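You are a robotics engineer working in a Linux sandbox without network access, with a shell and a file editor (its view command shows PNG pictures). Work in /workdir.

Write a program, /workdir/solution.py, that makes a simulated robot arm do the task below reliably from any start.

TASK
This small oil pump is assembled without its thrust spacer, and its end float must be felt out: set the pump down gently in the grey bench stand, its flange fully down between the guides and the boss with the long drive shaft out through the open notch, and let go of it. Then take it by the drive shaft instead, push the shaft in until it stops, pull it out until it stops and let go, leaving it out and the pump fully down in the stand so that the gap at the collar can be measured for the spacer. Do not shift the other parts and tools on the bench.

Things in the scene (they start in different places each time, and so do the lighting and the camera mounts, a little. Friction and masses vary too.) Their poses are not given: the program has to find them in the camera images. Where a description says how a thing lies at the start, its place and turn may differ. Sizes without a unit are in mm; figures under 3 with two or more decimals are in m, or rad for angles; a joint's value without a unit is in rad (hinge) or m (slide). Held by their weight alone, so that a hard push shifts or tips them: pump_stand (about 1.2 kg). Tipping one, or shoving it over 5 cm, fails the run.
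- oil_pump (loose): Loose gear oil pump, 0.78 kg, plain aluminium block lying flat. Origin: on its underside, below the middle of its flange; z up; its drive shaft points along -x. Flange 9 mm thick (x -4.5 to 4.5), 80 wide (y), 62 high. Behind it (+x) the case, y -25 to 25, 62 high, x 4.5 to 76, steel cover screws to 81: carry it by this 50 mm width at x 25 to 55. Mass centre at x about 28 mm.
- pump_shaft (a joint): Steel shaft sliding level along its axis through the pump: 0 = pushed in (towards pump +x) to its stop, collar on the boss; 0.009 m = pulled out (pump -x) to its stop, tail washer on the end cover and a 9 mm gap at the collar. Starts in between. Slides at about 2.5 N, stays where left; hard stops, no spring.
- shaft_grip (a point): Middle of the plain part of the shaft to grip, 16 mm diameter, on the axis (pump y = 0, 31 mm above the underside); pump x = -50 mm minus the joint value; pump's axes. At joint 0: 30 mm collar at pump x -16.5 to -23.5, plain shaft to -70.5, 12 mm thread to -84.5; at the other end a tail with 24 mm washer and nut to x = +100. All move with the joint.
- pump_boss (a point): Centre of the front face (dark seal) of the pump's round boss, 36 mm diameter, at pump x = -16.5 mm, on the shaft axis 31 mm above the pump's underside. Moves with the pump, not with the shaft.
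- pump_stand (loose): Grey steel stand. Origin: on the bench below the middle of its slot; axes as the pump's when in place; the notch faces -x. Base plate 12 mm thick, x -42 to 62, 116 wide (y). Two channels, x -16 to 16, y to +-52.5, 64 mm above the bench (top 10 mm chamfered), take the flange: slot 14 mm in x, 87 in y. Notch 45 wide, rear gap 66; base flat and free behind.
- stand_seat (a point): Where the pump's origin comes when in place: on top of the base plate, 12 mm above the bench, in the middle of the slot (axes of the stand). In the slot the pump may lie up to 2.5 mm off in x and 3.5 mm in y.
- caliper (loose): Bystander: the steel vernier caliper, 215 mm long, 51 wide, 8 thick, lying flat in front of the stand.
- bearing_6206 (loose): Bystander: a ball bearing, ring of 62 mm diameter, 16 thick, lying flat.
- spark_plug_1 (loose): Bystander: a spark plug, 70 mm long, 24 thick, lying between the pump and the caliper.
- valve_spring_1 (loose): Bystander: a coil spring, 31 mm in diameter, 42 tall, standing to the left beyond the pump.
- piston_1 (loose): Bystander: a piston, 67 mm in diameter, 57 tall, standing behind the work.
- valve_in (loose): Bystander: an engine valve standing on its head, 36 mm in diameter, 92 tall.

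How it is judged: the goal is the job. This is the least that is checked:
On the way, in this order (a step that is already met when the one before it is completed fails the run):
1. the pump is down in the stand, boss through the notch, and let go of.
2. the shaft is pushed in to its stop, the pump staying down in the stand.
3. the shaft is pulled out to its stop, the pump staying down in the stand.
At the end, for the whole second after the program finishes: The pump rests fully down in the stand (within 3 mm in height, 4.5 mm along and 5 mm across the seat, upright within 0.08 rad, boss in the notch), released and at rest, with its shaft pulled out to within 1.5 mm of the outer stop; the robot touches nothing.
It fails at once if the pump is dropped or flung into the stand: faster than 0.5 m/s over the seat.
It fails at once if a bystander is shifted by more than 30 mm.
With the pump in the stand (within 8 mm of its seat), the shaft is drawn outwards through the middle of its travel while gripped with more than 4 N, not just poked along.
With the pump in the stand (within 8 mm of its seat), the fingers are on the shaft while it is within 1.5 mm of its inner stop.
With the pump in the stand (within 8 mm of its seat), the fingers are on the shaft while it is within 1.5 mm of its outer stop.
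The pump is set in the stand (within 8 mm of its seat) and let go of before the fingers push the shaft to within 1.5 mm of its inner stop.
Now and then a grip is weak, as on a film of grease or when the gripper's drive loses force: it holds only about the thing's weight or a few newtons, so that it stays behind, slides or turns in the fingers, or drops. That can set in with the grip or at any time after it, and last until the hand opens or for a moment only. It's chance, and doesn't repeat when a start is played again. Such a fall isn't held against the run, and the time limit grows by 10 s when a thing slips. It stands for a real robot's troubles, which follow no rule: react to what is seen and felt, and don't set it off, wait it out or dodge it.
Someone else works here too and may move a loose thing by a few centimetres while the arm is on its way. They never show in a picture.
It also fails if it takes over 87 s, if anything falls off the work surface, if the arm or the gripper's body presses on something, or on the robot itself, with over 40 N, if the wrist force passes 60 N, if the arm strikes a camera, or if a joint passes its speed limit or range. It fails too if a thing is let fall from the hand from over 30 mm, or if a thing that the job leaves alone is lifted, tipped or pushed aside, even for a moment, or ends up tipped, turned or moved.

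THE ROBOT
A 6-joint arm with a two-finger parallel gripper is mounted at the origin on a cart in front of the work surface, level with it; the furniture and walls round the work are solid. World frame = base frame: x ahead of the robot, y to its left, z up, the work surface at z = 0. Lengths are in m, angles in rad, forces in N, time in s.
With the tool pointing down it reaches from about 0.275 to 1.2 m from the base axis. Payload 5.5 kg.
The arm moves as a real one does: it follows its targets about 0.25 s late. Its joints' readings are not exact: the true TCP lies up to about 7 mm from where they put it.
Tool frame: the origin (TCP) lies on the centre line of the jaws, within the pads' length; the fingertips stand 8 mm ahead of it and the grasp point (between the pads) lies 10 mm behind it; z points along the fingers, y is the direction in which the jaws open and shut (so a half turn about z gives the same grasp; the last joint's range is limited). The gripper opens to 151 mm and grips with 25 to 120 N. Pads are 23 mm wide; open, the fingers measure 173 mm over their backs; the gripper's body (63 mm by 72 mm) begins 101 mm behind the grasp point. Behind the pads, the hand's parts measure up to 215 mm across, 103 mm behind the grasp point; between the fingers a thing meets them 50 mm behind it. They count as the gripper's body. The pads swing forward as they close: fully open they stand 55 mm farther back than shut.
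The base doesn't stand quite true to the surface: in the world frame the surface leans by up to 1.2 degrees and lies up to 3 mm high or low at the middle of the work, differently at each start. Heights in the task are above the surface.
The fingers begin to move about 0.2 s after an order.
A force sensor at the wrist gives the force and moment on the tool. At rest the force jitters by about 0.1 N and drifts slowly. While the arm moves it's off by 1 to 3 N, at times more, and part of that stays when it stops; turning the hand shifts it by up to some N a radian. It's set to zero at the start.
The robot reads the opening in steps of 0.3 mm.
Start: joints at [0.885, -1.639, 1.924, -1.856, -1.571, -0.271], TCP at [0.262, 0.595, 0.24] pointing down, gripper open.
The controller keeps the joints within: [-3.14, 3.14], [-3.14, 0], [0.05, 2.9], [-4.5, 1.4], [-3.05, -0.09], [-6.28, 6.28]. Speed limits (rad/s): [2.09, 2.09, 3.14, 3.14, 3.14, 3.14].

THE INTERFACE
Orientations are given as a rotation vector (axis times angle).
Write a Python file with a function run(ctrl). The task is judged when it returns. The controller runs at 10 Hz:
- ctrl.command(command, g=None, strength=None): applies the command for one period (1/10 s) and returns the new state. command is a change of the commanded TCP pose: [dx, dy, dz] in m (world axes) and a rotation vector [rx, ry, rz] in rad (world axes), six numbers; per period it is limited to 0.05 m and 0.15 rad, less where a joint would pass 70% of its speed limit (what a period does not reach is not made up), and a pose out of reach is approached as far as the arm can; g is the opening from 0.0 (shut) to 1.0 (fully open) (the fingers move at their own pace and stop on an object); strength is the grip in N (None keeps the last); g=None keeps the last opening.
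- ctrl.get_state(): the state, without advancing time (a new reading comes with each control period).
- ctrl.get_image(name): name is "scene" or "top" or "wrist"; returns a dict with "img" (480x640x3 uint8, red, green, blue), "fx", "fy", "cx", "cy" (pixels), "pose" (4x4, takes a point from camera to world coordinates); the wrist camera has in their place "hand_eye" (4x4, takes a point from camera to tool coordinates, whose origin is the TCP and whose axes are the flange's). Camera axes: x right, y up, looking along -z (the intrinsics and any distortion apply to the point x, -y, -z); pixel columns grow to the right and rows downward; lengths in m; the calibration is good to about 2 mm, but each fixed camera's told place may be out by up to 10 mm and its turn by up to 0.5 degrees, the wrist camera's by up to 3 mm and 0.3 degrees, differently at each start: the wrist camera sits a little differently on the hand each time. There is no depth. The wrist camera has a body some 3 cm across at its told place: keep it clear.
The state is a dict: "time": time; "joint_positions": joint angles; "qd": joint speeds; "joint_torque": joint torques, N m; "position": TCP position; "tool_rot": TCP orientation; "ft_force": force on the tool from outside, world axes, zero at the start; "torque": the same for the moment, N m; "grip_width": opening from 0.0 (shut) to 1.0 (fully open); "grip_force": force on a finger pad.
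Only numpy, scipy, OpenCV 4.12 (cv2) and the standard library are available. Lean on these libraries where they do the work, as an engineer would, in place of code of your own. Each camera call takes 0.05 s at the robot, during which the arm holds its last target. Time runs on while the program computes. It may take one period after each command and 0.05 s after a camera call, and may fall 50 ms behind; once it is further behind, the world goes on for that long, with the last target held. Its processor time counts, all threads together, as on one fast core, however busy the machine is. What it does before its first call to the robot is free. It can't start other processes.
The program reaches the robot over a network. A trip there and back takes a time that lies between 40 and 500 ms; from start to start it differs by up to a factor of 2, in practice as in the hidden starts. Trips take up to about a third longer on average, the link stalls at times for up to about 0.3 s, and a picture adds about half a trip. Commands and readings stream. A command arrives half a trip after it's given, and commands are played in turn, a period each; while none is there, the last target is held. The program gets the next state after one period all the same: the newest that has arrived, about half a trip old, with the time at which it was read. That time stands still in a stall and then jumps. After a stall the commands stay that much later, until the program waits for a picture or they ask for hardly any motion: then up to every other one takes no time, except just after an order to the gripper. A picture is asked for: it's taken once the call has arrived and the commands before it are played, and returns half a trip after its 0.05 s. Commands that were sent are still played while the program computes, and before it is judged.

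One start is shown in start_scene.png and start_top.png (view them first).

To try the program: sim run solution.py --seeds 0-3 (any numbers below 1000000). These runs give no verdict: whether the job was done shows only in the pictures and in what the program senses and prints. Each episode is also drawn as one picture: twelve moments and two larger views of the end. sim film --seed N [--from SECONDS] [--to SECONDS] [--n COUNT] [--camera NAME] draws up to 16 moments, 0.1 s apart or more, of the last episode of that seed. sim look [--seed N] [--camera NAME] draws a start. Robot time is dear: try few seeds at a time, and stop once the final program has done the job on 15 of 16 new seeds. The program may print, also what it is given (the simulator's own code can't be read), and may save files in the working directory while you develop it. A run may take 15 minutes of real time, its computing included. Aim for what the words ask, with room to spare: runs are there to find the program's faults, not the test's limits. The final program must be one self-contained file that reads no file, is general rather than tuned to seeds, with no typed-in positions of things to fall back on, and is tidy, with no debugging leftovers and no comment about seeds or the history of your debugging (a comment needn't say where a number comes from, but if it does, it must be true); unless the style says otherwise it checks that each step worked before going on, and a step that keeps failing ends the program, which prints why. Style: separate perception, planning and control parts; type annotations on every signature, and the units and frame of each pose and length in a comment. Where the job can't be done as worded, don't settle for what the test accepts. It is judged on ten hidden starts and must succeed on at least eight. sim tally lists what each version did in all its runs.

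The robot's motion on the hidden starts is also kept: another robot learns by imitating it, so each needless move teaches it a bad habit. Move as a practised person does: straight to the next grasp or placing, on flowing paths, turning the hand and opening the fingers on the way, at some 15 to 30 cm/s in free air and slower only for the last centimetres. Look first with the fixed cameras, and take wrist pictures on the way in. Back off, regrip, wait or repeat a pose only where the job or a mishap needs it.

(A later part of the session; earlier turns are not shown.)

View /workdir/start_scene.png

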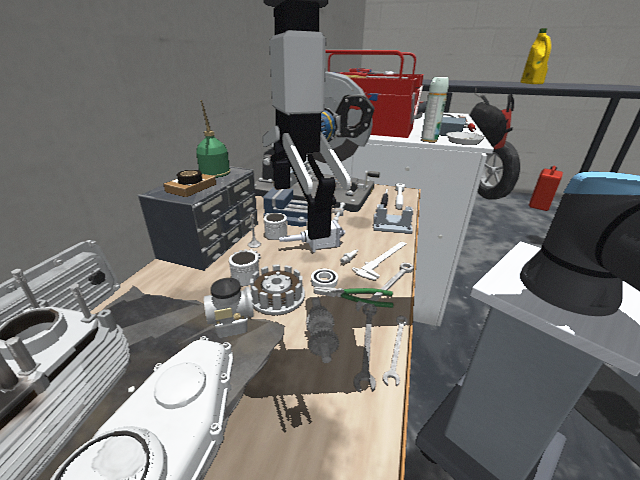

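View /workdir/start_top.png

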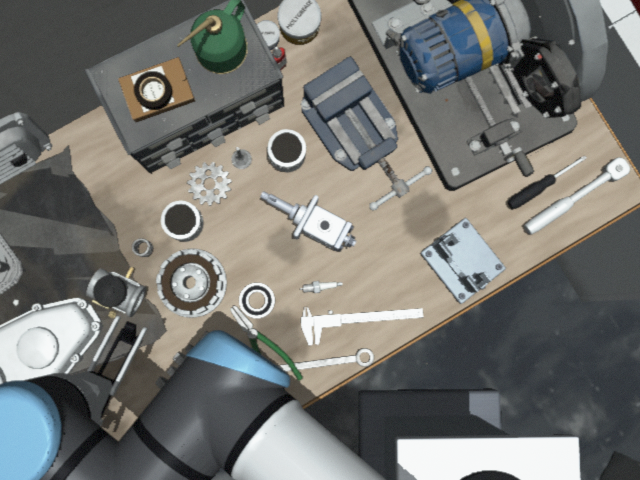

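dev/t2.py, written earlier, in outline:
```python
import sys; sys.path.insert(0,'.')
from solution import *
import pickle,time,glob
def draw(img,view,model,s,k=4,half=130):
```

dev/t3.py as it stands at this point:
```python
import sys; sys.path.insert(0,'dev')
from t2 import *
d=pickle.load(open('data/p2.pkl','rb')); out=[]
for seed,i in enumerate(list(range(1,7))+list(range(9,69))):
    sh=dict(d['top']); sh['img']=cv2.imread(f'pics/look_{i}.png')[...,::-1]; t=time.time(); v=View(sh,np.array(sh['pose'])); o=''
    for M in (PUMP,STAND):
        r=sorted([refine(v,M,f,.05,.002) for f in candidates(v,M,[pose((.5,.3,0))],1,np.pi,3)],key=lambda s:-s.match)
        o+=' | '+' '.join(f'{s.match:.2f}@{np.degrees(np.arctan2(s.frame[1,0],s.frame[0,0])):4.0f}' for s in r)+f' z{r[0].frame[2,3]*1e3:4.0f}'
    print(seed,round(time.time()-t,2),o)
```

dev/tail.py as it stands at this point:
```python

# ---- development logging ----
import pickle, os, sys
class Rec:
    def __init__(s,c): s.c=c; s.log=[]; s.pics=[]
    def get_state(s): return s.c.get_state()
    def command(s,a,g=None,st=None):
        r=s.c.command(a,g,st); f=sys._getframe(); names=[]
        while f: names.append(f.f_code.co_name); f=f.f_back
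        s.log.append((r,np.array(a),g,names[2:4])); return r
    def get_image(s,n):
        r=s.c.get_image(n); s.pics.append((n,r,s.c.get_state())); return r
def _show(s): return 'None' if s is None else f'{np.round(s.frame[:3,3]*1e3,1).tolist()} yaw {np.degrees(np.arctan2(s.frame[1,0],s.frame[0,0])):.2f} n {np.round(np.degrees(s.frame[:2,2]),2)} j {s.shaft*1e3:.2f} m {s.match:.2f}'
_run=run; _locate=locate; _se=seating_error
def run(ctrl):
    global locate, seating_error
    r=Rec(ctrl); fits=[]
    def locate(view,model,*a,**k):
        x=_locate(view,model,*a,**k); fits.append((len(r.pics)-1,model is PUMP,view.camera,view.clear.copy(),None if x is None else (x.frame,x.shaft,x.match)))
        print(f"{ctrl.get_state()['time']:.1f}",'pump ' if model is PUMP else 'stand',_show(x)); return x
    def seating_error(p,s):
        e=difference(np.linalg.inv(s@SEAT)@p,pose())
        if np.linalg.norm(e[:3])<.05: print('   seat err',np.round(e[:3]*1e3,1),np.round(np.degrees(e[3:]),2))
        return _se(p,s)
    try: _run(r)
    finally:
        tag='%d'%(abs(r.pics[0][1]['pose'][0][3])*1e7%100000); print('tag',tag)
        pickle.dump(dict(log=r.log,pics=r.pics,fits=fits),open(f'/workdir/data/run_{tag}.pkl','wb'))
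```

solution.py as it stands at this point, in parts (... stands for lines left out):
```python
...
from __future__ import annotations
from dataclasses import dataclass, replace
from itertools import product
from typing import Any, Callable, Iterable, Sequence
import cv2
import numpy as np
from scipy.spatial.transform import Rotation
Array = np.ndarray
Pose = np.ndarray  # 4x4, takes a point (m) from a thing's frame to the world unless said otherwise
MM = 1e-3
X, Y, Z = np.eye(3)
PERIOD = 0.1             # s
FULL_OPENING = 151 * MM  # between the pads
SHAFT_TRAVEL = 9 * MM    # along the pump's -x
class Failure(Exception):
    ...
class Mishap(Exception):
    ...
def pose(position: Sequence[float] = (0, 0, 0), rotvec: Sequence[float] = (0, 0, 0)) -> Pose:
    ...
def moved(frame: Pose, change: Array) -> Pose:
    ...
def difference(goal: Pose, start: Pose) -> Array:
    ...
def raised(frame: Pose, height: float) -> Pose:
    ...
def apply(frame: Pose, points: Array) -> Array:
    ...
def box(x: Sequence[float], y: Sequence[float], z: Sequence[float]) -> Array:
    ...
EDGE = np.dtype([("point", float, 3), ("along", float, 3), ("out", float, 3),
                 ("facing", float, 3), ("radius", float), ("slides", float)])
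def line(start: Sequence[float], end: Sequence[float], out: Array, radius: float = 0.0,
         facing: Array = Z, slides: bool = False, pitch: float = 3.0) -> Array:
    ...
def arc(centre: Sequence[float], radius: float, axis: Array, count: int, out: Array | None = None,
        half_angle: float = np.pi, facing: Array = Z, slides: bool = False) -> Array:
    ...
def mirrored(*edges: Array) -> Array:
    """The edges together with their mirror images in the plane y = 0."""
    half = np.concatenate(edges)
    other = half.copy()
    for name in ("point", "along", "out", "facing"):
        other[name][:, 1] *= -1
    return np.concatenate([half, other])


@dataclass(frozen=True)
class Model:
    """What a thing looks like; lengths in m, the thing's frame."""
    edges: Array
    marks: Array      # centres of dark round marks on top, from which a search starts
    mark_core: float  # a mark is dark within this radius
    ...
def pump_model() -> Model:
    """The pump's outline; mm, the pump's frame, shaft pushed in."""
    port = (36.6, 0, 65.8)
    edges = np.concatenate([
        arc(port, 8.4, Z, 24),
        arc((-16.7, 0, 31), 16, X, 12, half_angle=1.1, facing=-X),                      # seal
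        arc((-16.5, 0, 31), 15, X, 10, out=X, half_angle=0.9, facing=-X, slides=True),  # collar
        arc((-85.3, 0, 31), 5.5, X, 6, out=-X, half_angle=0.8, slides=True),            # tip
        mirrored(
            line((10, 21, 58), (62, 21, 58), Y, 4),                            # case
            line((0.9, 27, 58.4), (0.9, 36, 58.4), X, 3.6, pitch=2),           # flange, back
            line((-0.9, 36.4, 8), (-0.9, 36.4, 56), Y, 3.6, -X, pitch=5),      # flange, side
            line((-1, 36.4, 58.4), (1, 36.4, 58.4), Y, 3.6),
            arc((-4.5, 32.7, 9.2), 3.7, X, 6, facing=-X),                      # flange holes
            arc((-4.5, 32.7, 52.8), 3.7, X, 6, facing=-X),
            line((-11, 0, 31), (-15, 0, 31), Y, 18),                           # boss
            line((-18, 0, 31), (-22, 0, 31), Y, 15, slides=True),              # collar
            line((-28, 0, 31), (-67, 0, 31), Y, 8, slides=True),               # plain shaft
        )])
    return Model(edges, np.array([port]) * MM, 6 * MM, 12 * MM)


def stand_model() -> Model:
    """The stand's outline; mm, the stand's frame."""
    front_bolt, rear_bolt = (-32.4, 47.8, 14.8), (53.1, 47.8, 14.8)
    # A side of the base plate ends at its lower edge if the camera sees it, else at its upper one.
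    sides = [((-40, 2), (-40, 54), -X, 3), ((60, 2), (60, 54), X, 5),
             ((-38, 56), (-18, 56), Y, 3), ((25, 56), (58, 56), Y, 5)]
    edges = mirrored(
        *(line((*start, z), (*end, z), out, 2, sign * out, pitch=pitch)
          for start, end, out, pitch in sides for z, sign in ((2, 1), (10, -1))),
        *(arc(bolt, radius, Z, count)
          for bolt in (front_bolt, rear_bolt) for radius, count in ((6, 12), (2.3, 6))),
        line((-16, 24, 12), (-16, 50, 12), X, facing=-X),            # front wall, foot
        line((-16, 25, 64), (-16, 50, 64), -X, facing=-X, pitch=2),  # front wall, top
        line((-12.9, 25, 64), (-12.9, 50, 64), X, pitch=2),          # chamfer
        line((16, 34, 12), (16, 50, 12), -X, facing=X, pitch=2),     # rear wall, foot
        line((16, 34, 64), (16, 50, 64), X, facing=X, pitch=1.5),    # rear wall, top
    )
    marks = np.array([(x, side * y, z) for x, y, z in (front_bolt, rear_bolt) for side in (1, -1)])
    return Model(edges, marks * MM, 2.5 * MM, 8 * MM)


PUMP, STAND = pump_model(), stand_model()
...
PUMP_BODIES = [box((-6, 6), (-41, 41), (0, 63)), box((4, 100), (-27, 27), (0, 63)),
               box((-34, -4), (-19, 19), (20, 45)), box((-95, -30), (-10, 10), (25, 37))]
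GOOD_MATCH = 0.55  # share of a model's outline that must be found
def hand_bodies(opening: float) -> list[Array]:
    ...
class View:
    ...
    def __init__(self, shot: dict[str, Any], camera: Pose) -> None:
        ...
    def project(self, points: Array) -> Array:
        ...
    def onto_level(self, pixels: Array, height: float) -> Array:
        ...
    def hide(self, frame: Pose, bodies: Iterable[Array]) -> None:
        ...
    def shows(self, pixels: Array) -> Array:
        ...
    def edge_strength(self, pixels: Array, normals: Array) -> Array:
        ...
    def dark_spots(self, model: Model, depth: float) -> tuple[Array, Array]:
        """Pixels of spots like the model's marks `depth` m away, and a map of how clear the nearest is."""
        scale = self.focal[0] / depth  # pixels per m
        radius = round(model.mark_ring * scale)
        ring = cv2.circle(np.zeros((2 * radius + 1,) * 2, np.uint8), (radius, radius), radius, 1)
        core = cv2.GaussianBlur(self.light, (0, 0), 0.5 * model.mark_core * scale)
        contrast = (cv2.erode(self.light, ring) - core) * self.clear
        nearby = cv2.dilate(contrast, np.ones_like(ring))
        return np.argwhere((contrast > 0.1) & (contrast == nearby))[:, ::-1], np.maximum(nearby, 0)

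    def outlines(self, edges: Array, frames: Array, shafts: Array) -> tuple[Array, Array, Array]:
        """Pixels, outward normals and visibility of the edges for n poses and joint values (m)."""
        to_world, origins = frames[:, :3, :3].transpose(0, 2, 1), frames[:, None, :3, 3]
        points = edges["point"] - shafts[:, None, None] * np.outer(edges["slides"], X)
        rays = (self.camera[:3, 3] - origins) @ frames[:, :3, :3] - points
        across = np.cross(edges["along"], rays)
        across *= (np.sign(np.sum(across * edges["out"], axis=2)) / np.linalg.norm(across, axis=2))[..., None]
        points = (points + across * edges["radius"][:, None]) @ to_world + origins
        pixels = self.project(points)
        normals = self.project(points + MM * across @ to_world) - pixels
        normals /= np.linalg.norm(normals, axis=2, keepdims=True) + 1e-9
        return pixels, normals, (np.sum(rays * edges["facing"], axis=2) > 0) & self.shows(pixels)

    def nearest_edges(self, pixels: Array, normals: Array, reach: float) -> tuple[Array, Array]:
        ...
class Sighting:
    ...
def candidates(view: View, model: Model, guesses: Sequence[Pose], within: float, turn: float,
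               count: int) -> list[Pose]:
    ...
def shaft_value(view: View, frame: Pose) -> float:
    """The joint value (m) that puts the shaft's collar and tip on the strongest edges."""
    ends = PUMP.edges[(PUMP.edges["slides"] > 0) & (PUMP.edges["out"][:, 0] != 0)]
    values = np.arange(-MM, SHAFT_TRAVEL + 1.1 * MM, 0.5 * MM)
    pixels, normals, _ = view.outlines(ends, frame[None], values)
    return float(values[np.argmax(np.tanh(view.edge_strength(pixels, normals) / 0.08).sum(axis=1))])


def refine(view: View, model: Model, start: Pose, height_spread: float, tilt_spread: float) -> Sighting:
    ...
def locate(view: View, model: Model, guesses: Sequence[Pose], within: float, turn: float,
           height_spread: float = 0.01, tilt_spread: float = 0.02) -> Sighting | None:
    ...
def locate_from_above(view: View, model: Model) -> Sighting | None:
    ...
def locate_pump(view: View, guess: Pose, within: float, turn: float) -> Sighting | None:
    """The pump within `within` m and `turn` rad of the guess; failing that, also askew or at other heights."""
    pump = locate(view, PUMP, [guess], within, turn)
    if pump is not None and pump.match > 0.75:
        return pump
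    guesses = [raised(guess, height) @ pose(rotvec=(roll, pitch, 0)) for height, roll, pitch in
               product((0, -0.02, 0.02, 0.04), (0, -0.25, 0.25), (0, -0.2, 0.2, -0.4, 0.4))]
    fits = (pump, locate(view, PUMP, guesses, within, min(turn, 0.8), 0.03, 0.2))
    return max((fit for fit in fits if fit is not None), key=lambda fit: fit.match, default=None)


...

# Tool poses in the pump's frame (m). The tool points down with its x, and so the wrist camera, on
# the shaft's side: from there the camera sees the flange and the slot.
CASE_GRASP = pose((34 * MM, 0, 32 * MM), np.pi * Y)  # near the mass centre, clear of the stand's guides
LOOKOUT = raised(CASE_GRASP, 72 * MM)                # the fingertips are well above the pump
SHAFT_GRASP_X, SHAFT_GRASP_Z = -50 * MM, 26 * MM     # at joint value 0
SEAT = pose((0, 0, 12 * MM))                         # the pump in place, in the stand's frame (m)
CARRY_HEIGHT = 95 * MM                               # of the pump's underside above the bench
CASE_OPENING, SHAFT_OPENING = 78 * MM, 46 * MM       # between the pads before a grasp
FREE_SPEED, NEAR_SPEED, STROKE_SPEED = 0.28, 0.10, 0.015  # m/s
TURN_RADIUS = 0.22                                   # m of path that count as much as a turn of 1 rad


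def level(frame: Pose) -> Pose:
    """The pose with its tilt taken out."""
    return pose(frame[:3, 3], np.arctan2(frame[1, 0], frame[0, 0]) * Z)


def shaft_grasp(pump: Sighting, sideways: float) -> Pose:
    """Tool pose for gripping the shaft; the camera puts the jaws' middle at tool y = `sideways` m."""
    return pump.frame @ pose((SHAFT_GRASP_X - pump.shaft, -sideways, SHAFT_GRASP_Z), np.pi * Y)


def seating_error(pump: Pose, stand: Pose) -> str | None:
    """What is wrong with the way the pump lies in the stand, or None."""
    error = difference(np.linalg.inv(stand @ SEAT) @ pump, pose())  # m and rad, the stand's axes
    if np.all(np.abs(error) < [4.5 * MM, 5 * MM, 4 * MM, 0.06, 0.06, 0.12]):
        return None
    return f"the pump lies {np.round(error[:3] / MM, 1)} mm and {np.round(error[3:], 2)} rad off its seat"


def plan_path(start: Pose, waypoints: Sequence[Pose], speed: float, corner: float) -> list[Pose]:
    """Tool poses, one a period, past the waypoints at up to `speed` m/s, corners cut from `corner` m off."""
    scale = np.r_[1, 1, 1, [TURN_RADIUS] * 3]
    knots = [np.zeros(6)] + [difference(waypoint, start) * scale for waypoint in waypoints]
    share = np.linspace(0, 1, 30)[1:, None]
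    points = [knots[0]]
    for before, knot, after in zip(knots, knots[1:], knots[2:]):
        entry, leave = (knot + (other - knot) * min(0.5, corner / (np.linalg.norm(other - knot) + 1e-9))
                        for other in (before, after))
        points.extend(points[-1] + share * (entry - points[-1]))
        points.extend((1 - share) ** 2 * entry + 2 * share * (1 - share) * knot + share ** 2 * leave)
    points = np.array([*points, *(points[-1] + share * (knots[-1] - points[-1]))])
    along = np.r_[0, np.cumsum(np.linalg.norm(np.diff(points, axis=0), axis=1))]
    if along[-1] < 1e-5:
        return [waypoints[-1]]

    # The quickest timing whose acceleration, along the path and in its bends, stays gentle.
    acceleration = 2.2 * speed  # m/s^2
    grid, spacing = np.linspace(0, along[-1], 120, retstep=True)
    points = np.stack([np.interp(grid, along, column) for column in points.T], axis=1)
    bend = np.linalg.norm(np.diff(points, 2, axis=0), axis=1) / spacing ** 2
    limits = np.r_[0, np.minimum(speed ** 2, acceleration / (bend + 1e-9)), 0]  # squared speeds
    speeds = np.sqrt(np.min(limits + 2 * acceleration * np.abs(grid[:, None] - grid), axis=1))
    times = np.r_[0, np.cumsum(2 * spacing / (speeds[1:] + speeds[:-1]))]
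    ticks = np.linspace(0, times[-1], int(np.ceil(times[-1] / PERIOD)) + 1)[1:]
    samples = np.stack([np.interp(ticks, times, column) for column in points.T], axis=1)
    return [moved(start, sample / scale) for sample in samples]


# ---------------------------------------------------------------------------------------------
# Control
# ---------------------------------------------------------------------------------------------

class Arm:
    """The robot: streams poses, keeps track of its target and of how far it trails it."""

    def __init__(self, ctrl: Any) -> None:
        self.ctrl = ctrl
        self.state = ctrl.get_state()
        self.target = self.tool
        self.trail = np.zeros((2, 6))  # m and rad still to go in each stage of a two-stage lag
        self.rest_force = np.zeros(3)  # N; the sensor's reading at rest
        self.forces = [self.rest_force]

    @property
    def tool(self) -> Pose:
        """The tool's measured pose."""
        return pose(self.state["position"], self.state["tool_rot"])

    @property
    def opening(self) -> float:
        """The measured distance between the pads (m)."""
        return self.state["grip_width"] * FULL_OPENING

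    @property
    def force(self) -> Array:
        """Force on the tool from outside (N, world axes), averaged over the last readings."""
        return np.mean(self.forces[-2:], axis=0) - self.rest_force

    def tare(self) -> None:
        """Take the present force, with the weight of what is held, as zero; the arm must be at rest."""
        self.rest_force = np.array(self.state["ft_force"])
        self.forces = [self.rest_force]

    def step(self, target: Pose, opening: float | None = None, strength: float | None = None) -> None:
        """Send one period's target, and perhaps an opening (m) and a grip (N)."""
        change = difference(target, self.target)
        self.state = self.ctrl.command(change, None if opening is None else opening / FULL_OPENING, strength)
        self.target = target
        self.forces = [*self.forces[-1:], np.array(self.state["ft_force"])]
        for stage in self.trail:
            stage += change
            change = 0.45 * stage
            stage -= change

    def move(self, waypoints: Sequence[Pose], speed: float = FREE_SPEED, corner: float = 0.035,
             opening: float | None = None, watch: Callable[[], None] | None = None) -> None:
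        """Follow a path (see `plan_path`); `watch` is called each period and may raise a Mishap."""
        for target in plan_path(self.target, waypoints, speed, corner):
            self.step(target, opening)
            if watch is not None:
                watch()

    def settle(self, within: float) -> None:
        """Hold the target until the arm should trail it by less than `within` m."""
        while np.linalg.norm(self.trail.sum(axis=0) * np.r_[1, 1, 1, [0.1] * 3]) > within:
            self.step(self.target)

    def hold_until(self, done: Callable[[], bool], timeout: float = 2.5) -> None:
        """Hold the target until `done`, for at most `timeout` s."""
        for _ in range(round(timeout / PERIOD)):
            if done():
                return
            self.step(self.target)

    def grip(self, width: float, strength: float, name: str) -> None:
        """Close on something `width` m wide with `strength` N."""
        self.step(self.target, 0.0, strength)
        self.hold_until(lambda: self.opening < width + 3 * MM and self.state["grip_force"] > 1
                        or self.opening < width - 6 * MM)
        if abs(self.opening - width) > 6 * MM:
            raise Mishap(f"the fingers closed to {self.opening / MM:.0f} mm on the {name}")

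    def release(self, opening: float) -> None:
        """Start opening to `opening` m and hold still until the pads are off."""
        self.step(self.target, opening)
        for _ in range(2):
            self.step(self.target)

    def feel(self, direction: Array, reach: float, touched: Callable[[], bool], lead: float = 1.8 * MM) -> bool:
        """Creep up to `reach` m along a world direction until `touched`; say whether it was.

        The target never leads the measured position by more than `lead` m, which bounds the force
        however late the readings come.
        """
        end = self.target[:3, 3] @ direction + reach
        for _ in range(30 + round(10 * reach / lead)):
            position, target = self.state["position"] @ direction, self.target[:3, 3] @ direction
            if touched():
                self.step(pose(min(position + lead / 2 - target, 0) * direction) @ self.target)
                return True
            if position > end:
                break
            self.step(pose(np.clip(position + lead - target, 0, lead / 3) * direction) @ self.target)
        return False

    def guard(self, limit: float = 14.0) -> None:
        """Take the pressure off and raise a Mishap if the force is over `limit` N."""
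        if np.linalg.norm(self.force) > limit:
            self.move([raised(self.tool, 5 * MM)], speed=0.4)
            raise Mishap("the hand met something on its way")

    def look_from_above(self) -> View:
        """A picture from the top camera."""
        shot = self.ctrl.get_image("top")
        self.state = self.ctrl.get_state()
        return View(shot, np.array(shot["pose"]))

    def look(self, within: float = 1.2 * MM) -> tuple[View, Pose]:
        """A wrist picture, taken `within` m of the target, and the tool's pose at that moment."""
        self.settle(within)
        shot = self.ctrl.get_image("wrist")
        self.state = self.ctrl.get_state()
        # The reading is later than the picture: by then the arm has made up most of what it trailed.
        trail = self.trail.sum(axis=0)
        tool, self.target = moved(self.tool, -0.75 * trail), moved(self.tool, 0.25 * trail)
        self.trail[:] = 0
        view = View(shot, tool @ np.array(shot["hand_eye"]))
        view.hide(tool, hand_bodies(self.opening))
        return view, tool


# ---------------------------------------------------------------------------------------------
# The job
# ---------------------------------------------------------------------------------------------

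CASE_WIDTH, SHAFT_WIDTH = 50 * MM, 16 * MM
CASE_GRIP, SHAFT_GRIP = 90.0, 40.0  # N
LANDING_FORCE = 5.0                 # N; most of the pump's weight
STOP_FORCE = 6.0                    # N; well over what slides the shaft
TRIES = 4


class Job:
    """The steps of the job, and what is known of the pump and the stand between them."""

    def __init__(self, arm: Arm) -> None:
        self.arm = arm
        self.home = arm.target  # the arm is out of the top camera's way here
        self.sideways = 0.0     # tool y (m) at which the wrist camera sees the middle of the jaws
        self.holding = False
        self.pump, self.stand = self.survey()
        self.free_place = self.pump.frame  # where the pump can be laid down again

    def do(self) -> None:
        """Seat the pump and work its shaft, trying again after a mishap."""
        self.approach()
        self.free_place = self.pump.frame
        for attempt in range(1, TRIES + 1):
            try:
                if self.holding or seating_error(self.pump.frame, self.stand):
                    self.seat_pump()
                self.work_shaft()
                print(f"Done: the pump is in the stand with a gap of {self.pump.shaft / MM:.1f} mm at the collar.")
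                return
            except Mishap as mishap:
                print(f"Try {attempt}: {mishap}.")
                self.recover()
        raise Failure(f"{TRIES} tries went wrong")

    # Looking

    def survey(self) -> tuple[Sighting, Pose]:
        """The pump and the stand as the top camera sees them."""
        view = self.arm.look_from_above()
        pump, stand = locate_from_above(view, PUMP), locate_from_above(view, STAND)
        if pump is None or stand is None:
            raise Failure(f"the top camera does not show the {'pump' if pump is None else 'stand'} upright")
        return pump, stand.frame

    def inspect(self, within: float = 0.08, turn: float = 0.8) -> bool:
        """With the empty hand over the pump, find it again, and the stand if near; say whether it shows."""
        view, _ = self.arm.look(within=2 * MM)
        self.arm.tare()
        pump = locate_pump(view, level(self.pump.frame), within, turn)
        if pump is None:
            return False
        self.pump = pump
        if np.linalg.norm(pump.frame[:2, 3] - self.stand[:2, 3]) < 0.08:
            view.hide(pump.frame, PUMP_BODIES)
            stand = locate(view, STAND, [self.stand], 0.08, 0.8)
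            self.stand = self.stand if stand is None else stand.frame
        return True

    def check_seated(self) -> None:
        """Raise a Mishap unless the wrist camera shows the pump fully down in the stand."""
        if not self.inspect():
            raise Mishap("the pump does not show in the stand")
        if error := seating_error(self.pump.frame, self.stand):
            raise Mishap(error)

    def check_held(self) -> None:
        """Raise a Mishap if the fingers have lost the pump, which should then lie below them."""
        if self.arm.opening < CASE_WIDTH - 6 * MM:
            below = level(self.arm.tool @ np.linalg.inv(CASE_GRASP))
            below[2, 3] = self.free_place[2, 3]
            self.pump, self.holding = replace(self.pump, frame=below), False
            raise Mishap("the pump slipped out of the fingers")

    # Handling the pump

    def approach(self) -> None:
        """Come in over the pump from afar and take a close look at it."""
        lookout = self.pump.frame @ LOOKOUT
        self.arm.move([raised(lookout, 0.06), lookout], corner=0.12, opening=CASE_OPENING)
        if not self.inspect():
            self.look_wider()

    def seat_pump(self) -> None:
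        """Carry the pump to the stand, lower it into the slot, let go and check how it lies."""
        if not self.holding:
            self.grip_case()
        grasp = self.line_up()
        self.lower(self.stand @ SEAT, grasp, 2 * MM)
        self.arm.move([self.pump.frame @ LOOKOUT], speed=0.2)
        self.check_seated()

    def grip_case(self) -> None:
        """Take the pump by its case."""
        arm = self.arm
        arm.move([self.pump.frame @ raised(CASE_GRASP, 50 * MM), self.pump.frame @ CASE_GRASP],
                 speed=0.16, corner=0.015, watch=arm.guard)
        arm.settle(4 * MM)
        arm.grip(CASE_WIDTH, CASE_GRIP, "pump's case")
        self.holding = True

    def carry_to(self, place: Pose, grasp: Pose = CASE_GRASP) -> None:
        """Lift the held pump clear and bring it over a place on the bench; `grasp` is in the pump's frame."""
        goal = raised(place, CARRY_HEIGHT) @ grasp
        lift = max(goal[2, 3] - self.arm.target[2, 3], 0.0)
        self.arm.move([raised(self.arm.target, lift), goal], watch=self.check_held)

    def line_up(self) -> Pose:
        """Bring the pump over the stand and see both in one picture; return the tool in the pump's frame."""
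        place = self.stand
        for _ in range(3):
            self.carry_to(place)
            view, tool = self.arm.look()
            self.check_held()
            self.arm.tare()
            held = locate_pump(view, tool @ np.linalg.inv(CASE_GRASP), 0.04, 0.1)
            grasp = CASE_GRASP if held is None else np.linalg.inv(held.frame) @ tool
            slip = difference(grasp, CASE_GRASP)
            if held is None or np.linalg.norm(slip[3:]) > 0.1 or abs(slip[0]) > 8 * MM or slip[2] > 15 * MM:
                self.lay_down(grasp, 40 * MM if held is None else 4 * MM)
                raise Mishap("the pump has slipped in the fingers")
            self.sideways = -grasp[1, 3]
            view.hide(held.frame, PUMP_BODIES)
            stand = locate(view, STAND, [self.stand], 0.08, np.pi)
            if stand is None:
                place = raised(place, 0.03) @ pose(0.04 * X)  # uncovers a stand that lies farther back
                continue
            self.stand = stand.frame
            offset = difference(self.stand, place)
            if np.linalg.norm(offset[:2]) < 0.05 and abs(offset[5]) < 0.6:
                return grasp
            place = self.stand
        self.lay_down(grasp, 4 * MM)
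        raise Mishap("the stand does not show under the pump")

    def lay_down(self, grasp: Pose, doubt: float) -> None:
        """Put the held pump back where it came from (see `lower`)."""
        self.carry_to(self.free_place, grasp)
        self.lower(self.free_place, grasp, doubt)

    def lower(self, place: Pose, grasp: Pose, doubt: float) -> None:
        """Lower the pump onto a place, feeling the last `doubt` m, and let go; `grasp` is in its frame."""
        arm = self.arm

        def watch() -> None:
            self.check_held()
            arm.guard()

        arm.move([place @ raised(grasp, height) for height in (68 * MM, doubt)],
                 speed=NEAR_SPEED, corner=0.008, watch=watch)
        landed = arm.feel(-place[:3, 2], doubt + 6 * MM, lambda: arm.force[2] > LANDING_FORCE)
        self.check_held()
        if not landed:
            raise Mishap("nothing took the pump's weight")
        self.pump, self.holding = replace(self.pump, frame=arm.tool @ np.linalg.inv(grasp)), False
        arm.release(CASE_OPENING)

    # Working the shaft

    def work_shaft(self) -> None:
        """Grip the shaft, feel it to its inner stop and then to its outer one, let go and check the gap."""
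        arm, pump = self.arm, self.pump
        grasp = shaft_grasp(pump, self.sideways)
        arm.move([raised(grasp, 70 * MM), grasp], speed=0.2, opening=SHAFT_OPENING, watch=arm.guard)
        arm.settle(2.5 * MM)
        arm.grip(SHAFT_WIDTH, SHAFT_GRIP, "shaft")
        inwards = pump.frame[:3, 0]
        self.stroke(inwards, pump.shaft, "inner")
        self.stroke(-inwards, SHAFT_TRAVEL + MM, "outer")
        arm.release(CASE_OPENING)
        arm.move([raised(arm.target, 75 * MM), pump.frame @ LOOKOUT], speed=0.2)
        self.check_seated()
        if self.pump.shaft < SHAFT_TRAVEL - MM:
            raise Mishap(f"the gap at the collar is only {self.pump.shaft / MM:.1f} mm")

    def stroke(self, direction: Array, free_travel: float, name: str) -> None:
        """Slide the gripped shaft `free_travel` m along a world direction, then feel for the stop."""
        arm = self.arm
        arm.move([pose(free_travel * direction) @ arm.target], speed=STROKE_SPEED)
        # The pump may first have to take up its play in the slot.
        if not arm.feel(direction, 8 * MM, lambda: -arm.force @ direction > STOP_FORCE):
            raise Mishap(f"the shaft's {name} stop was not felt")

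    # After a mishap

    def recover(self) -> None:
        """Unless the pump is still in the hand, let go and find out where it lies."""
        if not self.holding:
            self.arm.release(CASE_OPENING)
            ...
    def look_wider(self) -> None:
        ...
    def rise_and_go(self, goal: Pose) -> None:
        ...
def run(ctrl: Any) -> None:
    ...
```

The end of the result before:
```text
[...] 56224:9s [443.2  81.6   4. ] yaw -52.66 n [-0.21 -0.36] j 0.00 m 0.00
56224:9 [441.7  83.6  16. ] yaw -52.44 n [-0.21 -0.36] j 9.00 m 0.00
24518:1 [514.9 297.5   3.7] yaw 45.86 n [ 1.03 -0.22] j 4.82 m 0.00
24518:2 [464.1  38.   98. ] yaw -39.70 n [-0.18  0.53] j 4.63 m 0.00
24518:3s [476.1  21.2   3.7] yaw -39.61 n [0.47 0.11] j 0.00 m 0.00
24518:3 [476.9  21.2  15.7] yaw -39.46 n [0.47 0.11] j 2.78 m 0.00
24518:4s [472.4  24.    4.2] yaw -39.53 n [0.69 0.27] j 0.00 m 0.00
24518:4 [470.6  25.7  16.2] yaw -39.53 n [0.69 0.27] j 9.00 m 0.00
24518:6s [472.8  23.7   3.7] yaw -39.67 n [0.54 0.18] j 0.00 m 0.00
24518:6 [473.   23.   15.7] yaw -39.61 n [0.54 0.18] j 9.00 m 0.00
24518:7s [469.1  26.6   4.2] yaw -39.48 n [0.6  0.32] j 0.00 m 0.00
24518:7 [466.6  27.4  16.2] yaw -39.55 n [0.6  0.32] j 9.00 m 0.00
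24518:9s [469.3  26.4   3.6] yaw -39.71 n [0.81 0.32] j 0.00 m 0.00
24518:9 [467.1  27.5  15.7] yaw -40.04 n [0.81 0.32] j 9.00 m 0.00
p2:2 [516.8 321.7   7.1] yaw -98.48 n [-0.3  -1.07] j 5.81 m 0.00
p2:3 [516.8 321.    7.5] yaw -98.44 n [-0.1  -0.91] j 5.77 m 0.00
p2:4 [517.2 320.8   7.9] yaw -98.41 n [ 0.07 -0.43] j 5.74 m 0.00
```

```bash
cd /workdir; python3 - <<'E'
s=open('solution.py').read()
def between(a,b,new):
    global s
    i=s.index(a); j=s.index(b,i); s=s[:i]+new+s[j:]
def rep(a,b):
    global s
    assert a in s,a
    s=s.replace(a,b)
between("    port = (36.6","    return Model(edges, np.array([port])",'''    port = (36.9, 0, 64)
    edges = np.concatenate([
        arc(port, 8.4, Z, 24),
        arc((-16.3, 0, 31), 15.3, X, 12, half_angle=1.1, facing=-X),                   # seal
        arc((-16.7, 0, 31), 15, X, 5, out=X, half_angle=0.8, facing=-X, slides=True),  # collar
        arc((-85, 0, 31), 5.5, X, 6, out=-X, half_angle=0.8, slides=True),             # tip
        line((-70, -1, 38.7), (-70, 1, 38.7), X, slides=True, pitch=1),                # keyway, ends
        line((-55.7, -1, 38.7), (-55.7, 1, 38.7), -X, slides=True, pitch=1),
        mirrored(
            line((10, 18.5, 55.5), (62, 18.5, 55.5), Y, 6.5),               # case
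            line((0.2, 27, 57.7), (0.2, 36, 57.7), X, 4.3, pitch=2),        # flange, back
            line((-0.2, 35.7, 8), (-0.2, 35.7, 56), Y, 4.3, -X, pitch=5),   # flange, side
            line((-1, 35.7, 57.7), (1, 35.7, 57.7), Y, 4.3),
            arc((-4.5, 32.3, 9.3), 3.9, X, 6, facing=-X),                   # flange holes
            arc((-4.5, 32.3, 52.7), 3.9, X, 6, facing=-X),
            line((-11, 0, 31), (-15, 0, 31), Y, 18),                        # boss
            line((-18, 0, 31), (-22, 0, 31), Y, 15, slides=True),           # collar
            line((-28, 0, 31), (-67, 0, 31), Y, 8, slides=True),            # plain shaft
            line((-66, 2.2, 38.7), (-57, 2.2, 38.7), -Y, slides=True),      # keyway, side
        )])
''')
rep("    front_bolt, rear_bolt = (-32.4, 47.8, 14.8), (53.1, 47.8, 14.8)\n","    bolts = [(-32.1, 47.4), (52.5, 47.4)]\n")
between("        *(arc(bolt, radius","        line((-16, 24, 12)",'''        *(arc((*bolt, 14.2), 6, Z, 12) for bolt in bolts),           # bolt heads
        *(arc((*bolt, 17.2), 2.3, Z, 6) for bolt in bolts),          # their sockets
''')
rep("[(x, side * y, z) for x, y, z in (front_bolt, rear_bolt) for side in (1, -1)]","[(x, side * y, 16) for x, y in bolts for side in (1, -1)]")
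rep("(-12.9, 25, 64), (-12.9, 50, 64), X, pitch=2),  ","(-13, 25, 64), (-13, 50, 64), X, pitch=2),      ")
rep("shaft's collar and tip on","shaft's collar, keyway and tip on")
rep("pump.match > 0.75:","pump.match > 0.62:")
between("    fits = (pump, locate(view, PUMP, guesses","\n\n# ----",'''    askew = locate(view, PUMP, guesses, within, min(turn, 0.8), 0.03, 0.2)
    return askew if pump is None or askew is not None and askew.match > pump.match + 0.1 else pump
''')
between("def seating_error(","def plan_path(",'''def seat_offset(pump: Pose, stand: Pose) -> Array:
    """How far the pump lies off its seat (m and rad, the stand's axes)."""
    return difference(np.linalg.inv(stand @ SEAT) @ pump, pose())


def is_seated(pump: Pose, stand: Pose) -> bool:
    """Whether the pump is fully down in the slot; this low and this near, it can be nowhere else."""
    offset = seat_offset(pump, stand)
    return bool(np.all(np.abs(offset) < [8 * MM, 8 * MM, 8 * MM, 0.06, 0.06, 0.12]) and offset[2] < 4 * MM)


''')
rep("if self.holding or seating_error(self.pump.frame, self.stand):","if self.holding or not is_seated(self.pump.frame, self.stand):")
rep('''        if error := seating_error(self.pump.frame, self.stand):
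            raise Mishap(error)''','''        if not is_seated(self.pump.frame, self.stand):
            raise Mishap("the pump is not fully down in the stand")''')
rep('''        for target in plan_path(self.target, waypoints, speed, corner):
            self.step(target, opening)
''','''        for index, target in enumerate(plan_path(self.target, waypoints, speed, corner)):
            self.step(target, opening if index == 0 else None)
''')
rep('''        for _ in range(2):
            self.step(self.target)
''','''        self.step(self.target)
''')
between("    def feel(","    def guard(",'''    def feel(self, direction: Array, reach: float, touched: Callable[[], bool]) -> bool:
        """Creep up to `reach` m along a world direction until `touched`; say whether it was.

        The creeping is so slow that little is added to the force while the reading is on its way.
        """
        for _ in range(round(reach / (CREEP_SPEED * PERIOD))):
            if touched():
                return True
            self.step(pose(CREEP_SPEED * PERIOD * direction) @ self.target)
        self.hold_until(touched, timeout=1.3)
        return touched()

''')
rep("FREE_SPEED, NEAR_SPEED, STROKE_SPEED = 0.28, 0.10, 0.015  # m/s\n","FREE_SPEED, NEAR_SPEED = 0.28, 0.10                  # m/s\nSTROKE_SPEED, CREEP_SPEED = 0.02, 0.0025             # m/s\n")
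rep("CARRY_HEIGHT = 95","SLOT_PLAY = 2.5 * MM                                 # of the flange, either way along the stand's x\nCARRY_HEIGHT = 95")
between("STOP_FORCE = ","TRIES = ","STOP_RISE = 1.2                     # N over the sliding force; little more and the stand gives way\n")
between("        self.stroke(inwards, pump.shaft","        arm.release(CASE_OPENING)",'''        play = np.clip(SLOT_PLAY - seat_offset(pump.frame, self.stand)[0], 0, 2 * SLOT_PLAY)
        if not self.stroke(inwards, pump.shaft, play) and pump.shaft > MM:
            raise Mishap("the shaft's inner stop was not felt")
        self.stroke(-inwards, SHAFT_TRAVEL, 2 * SLOT_PLAY)  # the gap will show whether this worked
''')
between("    def stroke(","    # After a mishap",'''    def stroke(self, direction: Array, travel: float, play: float) -> bool:
        """Slide the gripped shaft `travel` m along a world direction; say whether its stop was felt.

        The pump slides on the stand about as easily as the shaft in the pump, so the stop is firm
        only once the pump has also taken up its `play` (m) in the slot.
        """
        arm = self.arm
        start = arm.target[:3, 3] @ direction
        sliding = []  # N, against the motion

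        def stopped() -> bool:
            gone, resistance = arm.state["position"] @ direction - start, -arm.force @ direction
            if gone < travel + play - 1.5 * MM:
                if gone > 0 and arm.velocity @ direction > 2 * MM:
                    sliding.append(resistance)
                return False
            return bool(sliding) and resistance > np.median(sliding) + STOP_RISE

        arm.move([pose((travel + play - 0.5 * MM) * direction) @ arm.target], speed=STROKE_SPEED, watch=stopped)
        return arm.feel(direction, 2.5 * MM, stopped)

''')
rep('''    def tare(self)''','''    def tare(self)''')
rep("        self.forces = [self.rest_force]\n\n    @property","        self.forces = [self.rest_force]\n        self.velocity = np.zeros(3)    # m/s\n\n    @property")
rep('''        self.state = self.ctrl.command(change, None if opening is None else opening / FULL_OPENING, strength)
''','''        before = self.state
        self.state = self.ctrl.command(change, None if opening is None else opening / FULL_OPENING, strength)
        if (elapsed := self.state["time"] - before["time"]) > 0:
            self.velocity = (self.state["position"] - before["position"]) / elapsed
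''')
rep("watch: Callable[[], None] | None","watch: Callable[[], object] | None")
rep('''        self.pump, self.holding = replace(self.pump, frame=arm.tool @ np.linalg.inv(grasp)), False
''','''        self.pump, self.holding = replace(self.pump, frame=arm.tool @ np.linalg.inv(grasp)), False
        arm.step(raised(arm.target, MM))  # takes back part of the creep that was still on its way
''')
rep("self.lower(self.stand @ SEAT, grasp, 2 * MM)","self.lower(self.stand @ SEAT, grasp, 2.5 * MM)")
open('solution.py','w').write(s)
t=open('dev/tail.py').read()
t=t.replace("seating_error","is_seated").replace("_se=is_seated","_se=is_seated; _feel=Arm.feel").replace("    try: _run(r)",'''    def feel(s,d,reach,t):
        p=s.target[:3,3]@d; x=_feel(s,d,reach,t); print('   feel',x,'crept %.1f at %.1f F %.1f'%((s.target[:3,3]@d-p)*1e3,(s.state['position']@d-p)*1e3,-s.force@d)); return x
    Arm.feel=feel
    try: _run(r)''')
open('dev/tail.py','w').write(t)
E
cat > dev/replay.py <<'E'
import sys; sys.path.insert(0,'dev')
from t2 import *
for tag in sys.argv[1:]:
    d=pickle.load(open(f'data/run_{tag}.pkl','rb')); seen=set()
    for i,isp,cam,clear,fit in d['fits']:
        if i==0 or (i,isp) in seen or not fit: continue
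        seen.add((i,isp)); v=View(d['pics'][i][1],cam); v.clear=clear; g=level(fit[0])@pose((.004,.003,.002),(0,0,.05))
        print(tag,i,'pump ' if isp else 'stand',show(locate(v,PUMP if isp else STAND,[g],.08,.8)))
E
python3 dev/replay.py 56224 24518
```

```text
56224 1 pump  [516.6 320.8   7.8] yaw -98.42 n [-0.07 -0.55] j 5.75 m 0.95
56224 2 pump  [448.   79.1  95.3] yaw -52.92 n [-0.13  0.27] j 5.89 m 0.75
56224 2 stand [449.   75.1   2.7] yaw -52.62 n [0.27 0.04] j 4.50 m 0.94
56224 3 pump  [449.3  75.8  14.3] yaw -52.96 n [-0.37 -0.39] j 5.88 m 0.75
56224 3 stand [448.8  74.8   2.4] yaw -52.45 n [-0.25 -0.44] j 4.50 m 0.95
56224 4 pump  [444.8  80.8  13. ] yaw -52.63 n [-0.33 -0.7 ] j 9.31 m 0.76
56224 4 stand [445.7  78.3   2.1] yaw -52.79 n [-0.18 -0.21] j 4.50 m 0.94
56224 5 pump  [442.6  83.5 106.4] yaw -52.91 n [ 2.6  -4.89] j 8.91 m 0.80
56224 6 pump  [515.9 320.2   4.5] yaw -98.25 n [-0.19 -0.73] j 8.94 m 0.95
56224 7 pump  [445.1  80.2 100.1] yaw -52.94 n [-0.53  0.05] j 8.94 m 0.76
56224 7 stand [446.5  78.7   3. ] yaw -52.94 n [-0.03 -0.28] j 4.50 m 0.93
56224 8 pump  [446.5  78.6  14.1] yaw -52.80 n [-0.39 -0.42] j 9.04 m 0.80
56224 8 stand [446.3  78.2   2.4] yaw -52.89 n [-0.14 -0.41] j 4.50 m 0.94
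56224 9 pump  [441.7  83.7  12.8] yaw -52.45 n [-0.14 -0.95] j 9.18 m 0.74
56224 9 stand [443.3  81.4   2.4] yaw -52.66 n [-0.23 -0.39] j 4.50 m 0.94
24518 1 pump  [515.4 297.5   2.3] yaw 45.73 n [ 0.67 -0.15] j 4.93 m 0.91
24518 2 pump  None
24518 2 stand [476.5  21.3   4.3] yaw -39.51 n [-0.02  0.11] j 4.50 m 0.86
24518 3 pump  [476.9  21.2  13.8] yaw -39.55 n [ 0.62 -0.2 ] j 4.65 m 0.76
24518 3 stand [476.1  21.    2.8] yaw -39.62 n [0.67 0.14] j 4.50 m 0.91
24518 4 pump  [470.5  25.7  12.4] yaw -39.51 n [ 0.94 -0.27] j 9.31 m 0.76
24518 4 stand [472.4  23.9   3.2] yaw -39.48 n [0.61 0.03] j 4.50 m 0.92
24518 5 pump  None
24518 5 stand [472.9  23.7   3.1] yaw -39.69 n [ 0.35 -0.42] j 4.50 m 0.91
24518 6 pump  None
24518 6 stand [472.8  23.6   2.8] yaw -39.68 n [0.71 0.24] j 4.50 m 0.89
24518 7 pump  [466.6  27.5  12.3] yaw -39.53 n [ 0.88 -0.29] j 9.36 m 0.76
24518 7 stand [469.1  26.5   3.4] yaw -39.48 n [ 0.44 -0.01] j 4.50 m 0.91
24518 8 pump  None
24518 8 stand [469.4  26.3   3.2] yaw -39.66 n [0.66 0.17] j 4.50 m 0.91
24518 9 pump  [470.   25.7  14.1] yaw -39.65 n [0.28 0.25] j 9.26 m 0.76
24518 9 stand [469.4  26.3   2.7] yaw -39.72 n [0.83 0.11] j 4.50 m 0.91
```

```bash
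cd /workdir; python3 - <<'E'
s=open('solution.py').read()
i=s.index("        core = cv2.GaussianBlur(self.light"); j=s.index("    def outlines(")
s=s[:i]+'''        core = cv2.blur(self.light, (2 * round(model.mark_core * scale) + 1,) * 2)
        contrast = np.maximum(cv2.erode(self.light, ring) - core, 0) * self.clear
        darkest = core == cv2.erode(core, np.ones((radius | 1,) * 2, np.uint8))
        return np.argwhere(darkest & (contrast > 0.1))[:, ::-1], cv2.dilate(contrast, np.ones_like(ring))

'''+s[j:]
s=s.replace("MM, 6 * MM, 12 * MM)","MM, 8 * MM, 12 * MM)").replace("# a mark is dark within this radius","# a mark is dark out to this radius")
open('solution.py','w').write(s)
E
python3 dev/replay.py 56224 24518 | grep pump;  OMP_NUM_THREADS=1 python3 dev/t3.py
```

```text
56224 1 pump  [516.6 320.8   7.7] yaw -98.42 n [-0.07 -0.56] j 5.76 m 0.95
56224 2 pump  [448.   79.1  95.3] yaw -52.92 n [-0.13  0.25] j 5.89 m 0.74
56224 3 pump  [449.3  75.8  14.3] yaw -52.97 n [-0.36 -0.43] j 5.87 m 0.76
56224 4 pump  [444.8  80.8  12.9] yaw -52.64 n [-0.33 -0.69] j 9.31 m 0.76
56224 5 pump  [442.6  83.5 106.4] yaw -52.91 n [ 2.6  -4.89] j 8.91 m 0.80
56224 6 pump  [515.9 320.2   4.5] yaw -98.26 n [-0.19 -0.75] j 8.94 m 0.95
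56224 7 pump  [445.1  80.2 100.1] yaw -52.94 n [-0.53  0.06] j 8.93 m 0.75
56224 8 pump  [446.5  78.6  14.1] yaw -52.78 n [-0.41 -0.43] j 9.04 m 0.80
56224 9 pump  [441.7  83.8  12.8] yaw -52.45 n [-0.14 -0.97] j 9.16 m 0.75
24518 1 pump  [515.4 297.5   2.3] yaw 45.73 n [ 0.68 -0.15] j 4.92 m 0.91
24518 2 pump  None
24518 3 pump  [476.9  21.2  13.8] yaw -39.55 n [ 0.62 -0.2 ] j 4.65 m 0.76
24518 4 pump  [470.4  25.7  12.3] yaw -39.54 n [ 1.04 -0.25] j 9.29 m 0.76
24518 5 pump  [471.9  21.9 102.2] yaw -39.54 n [-0.93  0.55] j 9.08 m 0.77
24518 6 pump  [473.1  22.8  13.4] yaw -39.69 n [ 0.6  -0.03] j 9.24 m 0.76
24518 7 pump  [466.4  27.5  12. ] yaw -39.57 n [ 1.05 -0.39] j 9.35 m 0.76
24518 8 pump  [469.   24.4 102. ] yaw -39.49 n [-1.61  0.96] j 9.08 m 0.76
24518 9 pump  [470.   25.7  14.1] yaw -39.65 n [0.27 0.25] j 9.26 m 0.76
0 0.12  | 0.91@ -99 0.91@ -99 0.91@ -99 z -24 | 0.84@ -53 0.61@ 127 0.37@ 113 z -20
1 0.11  | 0.85@  47 0.85@  47 0.85@  47 z -10 | 0.78@ -39 0.77@ -39 0.60@ 141 z -18
2 0.12  | 0.86@ 122 0.46@  55 0.43@ 180 z -36 | 0.85@ -41 0.85@ -41 0.61@ 139 z -39
3 0.11  | 0.88@  56 0.88@  56 0.36@ -39 z -41 | 0.80@ -56 0.80@ -56 0.62@ 124 z -42
4 0.1  | 0.92@ 157 0.92@ 157 0.92@ 157 z  -7 | 0.82@ -59 0.58@ 121 0.58@ 121 z -21
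5 0.11  | 0.93@-117 0.93@-117 0.93@-117 z -60 | 0.84@ -69 0.84@ -69 0.64@ 111 z -50
6 0.1  | 0.88@ -59 0.88@ -59 0.88@ -59 z -40 | 0.77@ -67 0.77@ -67 0.66@ 113 z -43
7 0.11  | 0.91@-125 0.91@-125 0.91@-125 z  -6 | 0.84@ -52 0.60@ 128 0.35@ -58 z -22
8 0.12  | 0.88@ -32 0.88@ -32 0.88@ -32 z -20 | 0.83@ -45 0.58@ 135 0.38@ -93 z -42
9 0.12  | 0.93@ 132 0.93@ 132 0.93@ 132 z -53 | 0.80@ -38 0.62@ 142 0.35@  77 z -40
10 0.11  | 0.85@ 117 0.85@ 117 0.85@ 117 z -65 | 0.73@ -75 0.62@ 105 0.33@ 153 z -58
11 0.11  | 0.90@-106 0.89@-106 0.89@-106 z -26 | 0.85@ -82 0.85@ -82 0.61@  98 z -17
12 0.11  | 0.88@  21 0.88@  21 0.88@  21 z -30 | 0.79@ -77 0.79@ -77 0.63@ 103 z -49
13 0.11  | 0.92@  43 0.92@  43 0.46@-132 z -10 | 0.78@ -70 0.66@ 110 0.30@  70 z -13
14 0.11  | 0.86@  96 0.86@  96 0.33@ -95 z  -6 | 0.85@ -42 0.85@ -42 0.63@ 138 z -20
15 0.11  | 0.85@  -8 0.85@  -8 0.85@  -8 z -20 | 0.75@ -81 0.62@ 100 0.32@ 157 z -15
16 0.1  | 0.94@ 118 0.94@ 118 0.94@ 118 z -55 | 0.85@ -67 0.85@ -67 0.63@ 113 z -46
17 0.1  | 0.90@-157 0.90@-157 0.90@-157 z -20 | 0.79@ -63 0.64@ 117 0.38@-113 z -16
18 0.1  | 0.90@  39 0.90@  39 0.39@-132 z -33 | 0.81@ -82 0.81@ -82 0.62@  98 z -45
19 0.11  | 0.87@  80 0.87@  80 0.87@  80 z -45 | 0.77@ -79 0.66@ 101 0.36@ -93 z -53
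20 0.11  | 0.86@  73 0.86@  73 0.86@  73 z -29 | 0.67@ -72 0.52@ 108 0.42@ -76 z -32
21 0.11  | 0.87@  75 0.87@  75 0.42@-111 z -61 | 0.81@ -80 0.81@ -80 0.64@ 100 z -48
22 0.12  | 0.90@ -50 0.89@ -50 0.89@ -50 z -35 | 0.86@ -54 0.86@ -54 0.60@ 126 z -43
23 0.12  | 0.86@ 149 0.86@ 149 0.86@ 149 z  -7 | 0.67@ -80 0.59@ 100 0.40@ -69 z -40
24 0.12  | 0.91@-103 0.47@  53 0.44@ 179 z -12 | 0.76@ -60 0.76@ -60 0.64@ 120 z -22
25 0.13  | 0.83@ -71 0.41@  62 0.34@-131 z -53 | 0.68@ -67 0.62@ 113 0.36@ 131 z -50
26 0.11  | 0.88@  38 0.88@  38 0.88@  38 z -26 | 0.85@ -78 0.85@ -78 0.64@ 102 z -41
27 0.11  | 0.89@ 174 0.89@ 174 0.89@ 174 z -42 | 0.78@ -83 0.78@ -83 0.61@  97 z -55
28 0.11  | 0.89@ 123 0.88@ 123 0.47@ -54 z  -3 | 0.77@ -80 0.77@ -80 0.60@ 100 z -27
29 0.11  | 0.92@ -13 0.92@ -13 0.91@ -13 z -38 | 0.82@ -53 0.60@ 128 0.55@ -59 z -33
30 0.11  | 0.79@ -28 0.79@ -28 0.78@ -28 z -24 | 0.73@ -57 0.73@ -57 0.61@ 123 z -42
31 0.11  | 0.88@  57 0.88@  57 0.88@  57 z -53 | 0.77@ -54 0.77@ -54 0.37@ -95 z -54
32 0.1  | 0.88@  -2 0.88@  -2 0.48@ 176 z -29 | 0.79@ -68 0.79@ -68 0.61@ 112 z -44
33 0.11  | 0.88@  59 0.88@  59 0.88@  59 z -11 | 0.69@ -64 0.69@ -64 0.60@ 116 z -28
34 0.1  | 0.86@ 140 0.86@ 140 0.86@ 140 z -10 | 0.79@ -44 0.62@ 136 0.37@ 152 z -24
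35 0.11  | 0.89@ 112 0.89@ 112 0.47@ -69 z -31 | 0.81@ -40 0.81@ -40 0.53@ 140 z -28
36 0.11  | 0.90@ -31 0.90@ -31 0.90@ -31 z -27 | 0.81@ -64 0.81@ -64 0.62@ 116 z -30
37 0.1  | 0.92@ -99 0.92@ -99 0.92@ -99 z -39 | 0.85@ -52 0.85@ -52 0.62@ 128 z -46
38 0.12  | 0.92@-112 0.91@-112 0.91@-112 z -32 | 0.83@ -54 0.62@ 126 0.37@ 114 z -15
39 0.11  | 0.92@ 119 0.92@ 119 0.92@ 119 z -40 | 0.73@ -68 0.73@ -68 0.63@ 112 z -35
40 0.11  | 0.93@-105 0.46@ 177 0.37@  65 z -21 | 0.73@ -82 0.62@  98 0.38@ -69 z -11
41 0.12  | 0.83@  45 0.83@  45 0.83@  45 z -27 | 0.84@ -47 0.84@ -47 0.59@ 133 z -32
42 0.11  | 0.87@ -51 0.45@ 135 0.38@  74 z -34 | 0.77@ -40 0.60@ 140 0.31@ -93 z -30
43 0.12  | 0.91@ -80 0.91@ -80 0.42@ 109 z -28 | 0.83@ -63 0.83@ -63 0.62@ 117 z -37
44 0.14  | 0.88@  -6 0.38@-128 0.38@ 180 z -33 | 0.80@ -78 0.79@ -78 0.64@ 101 z -22
45 0.13  | 0.76@  71 0.76@  71 0.25@ -96 z  -8 | 0.70@ -37 0.70@ -37 0.54@ 143 z -29
46 0.12  | 0.86@  12 0.86@  12 0.40@-160 z -16 | 0.75@ -77 0.75@ -77 0.64@ 103 z -28
47 0.12  | 0.92@  15 0.92@  15 0.92@  15 z  -8 | 0.73@ -77 0.73@ -77 0.63@ 103 z  -7
48 0.12  | 0.86@  51 0.86@  51 0.86@  51 z -39 | 0.76@ -40 0.76@ -40 0.62@ 140 z -51
49 0.12  | 0.92@ -93 0.92@ -93 0.92@ -93 z -31 | 0.84@ -56 0.84@ -56 0.65@ 124 z -37
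50 0.12  | 0.89@ -87 0.89@ -87 0.89@ -87 z -41 | 0.83@ -39 0.83@ -39 0.60@ 141 z -45
51 0.11  | 0.88@ -19 0.88@ -19 0.88@ -19 z -25 | 0.82@ -58 0.82@ -58 0.62@ 122 z -37
52 0.12  | 0.80@  80 0.33@-108 0.30@-114 z -25 | 0.73@ -82 0.73@ -82 0.56@  98 z -24
53 0.12  | 0.91@  83 0.91@  83 0.91@  83 z -29 | 0.70@ -60 0.69@ -60 0.63@ 120 z -24
54 0.12  | 0.88@ 139 0.88@ 139 0.36@ -50 z -37 | 0.84@ -78 0.84@ -78 0.60@ 102 z -54
55 0.12  | 0.84@-174 0.84@-174 0.84@-174 z -21 | 0.67@ -71 0.67@ -71 0.60@ 109 z -41
56 0.13  | 0.90@ 174 0.35@-179 0.35@-155 z -27 | 0.75@ -77 0.61@ 102 0.61@ 102 z -48
57 0.12  | 0.92@ -87 0.91@ -87 0.91@ -87 z -40 | 0.84@ -48 0.84@ -48 0.62@ 132 z -32
58 0.11  | 0.92@ -83 0.92@ -83 0.31@ 113 z -31 | 0.73@ -59 0.73@ -59 0.62@ 121 z -47
59 0.12  | 0.87@-153 0.87@-153 0.39@ -50 z -27 | 0.81@ -65 0.81@ -65 0.63@ 115 z -57
60 0.12  | 0.89@-179 0.89@-179 0.88@-179 z   4 | 0.79@ -38 0.79@ -38 0.60@ 142 z  -6
61 0.13  | 0.86@  44 0.86@  44 0.86@  44 z -20 | 0.86@ -50 0.65@ 130 0.32@  69 z -29
62 0.14  | 0.92@-148 0.92@-148 0.92@-148 z -16 | 0.83@ -71 0.83@ -71 0.62@ 109 z -27
63 0.13  | 0.88@  53 0.88@  53 0.42@ -38 z -49 | 0.79@ -60 0.79@ -60 0.66@ 120 z -49
64 0.13  | 0.91@ -51 0.91@ -51 0.90@ -51 z -25 | 0.81@ -49 0.62@ 131 0.36@ 135 z -35
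65 0.12  | 0.88@  44 0.88@  44 0.88@  44 z -27 | 0.73@ -72 0.58@ 108 0.38@ 133 z -32
```

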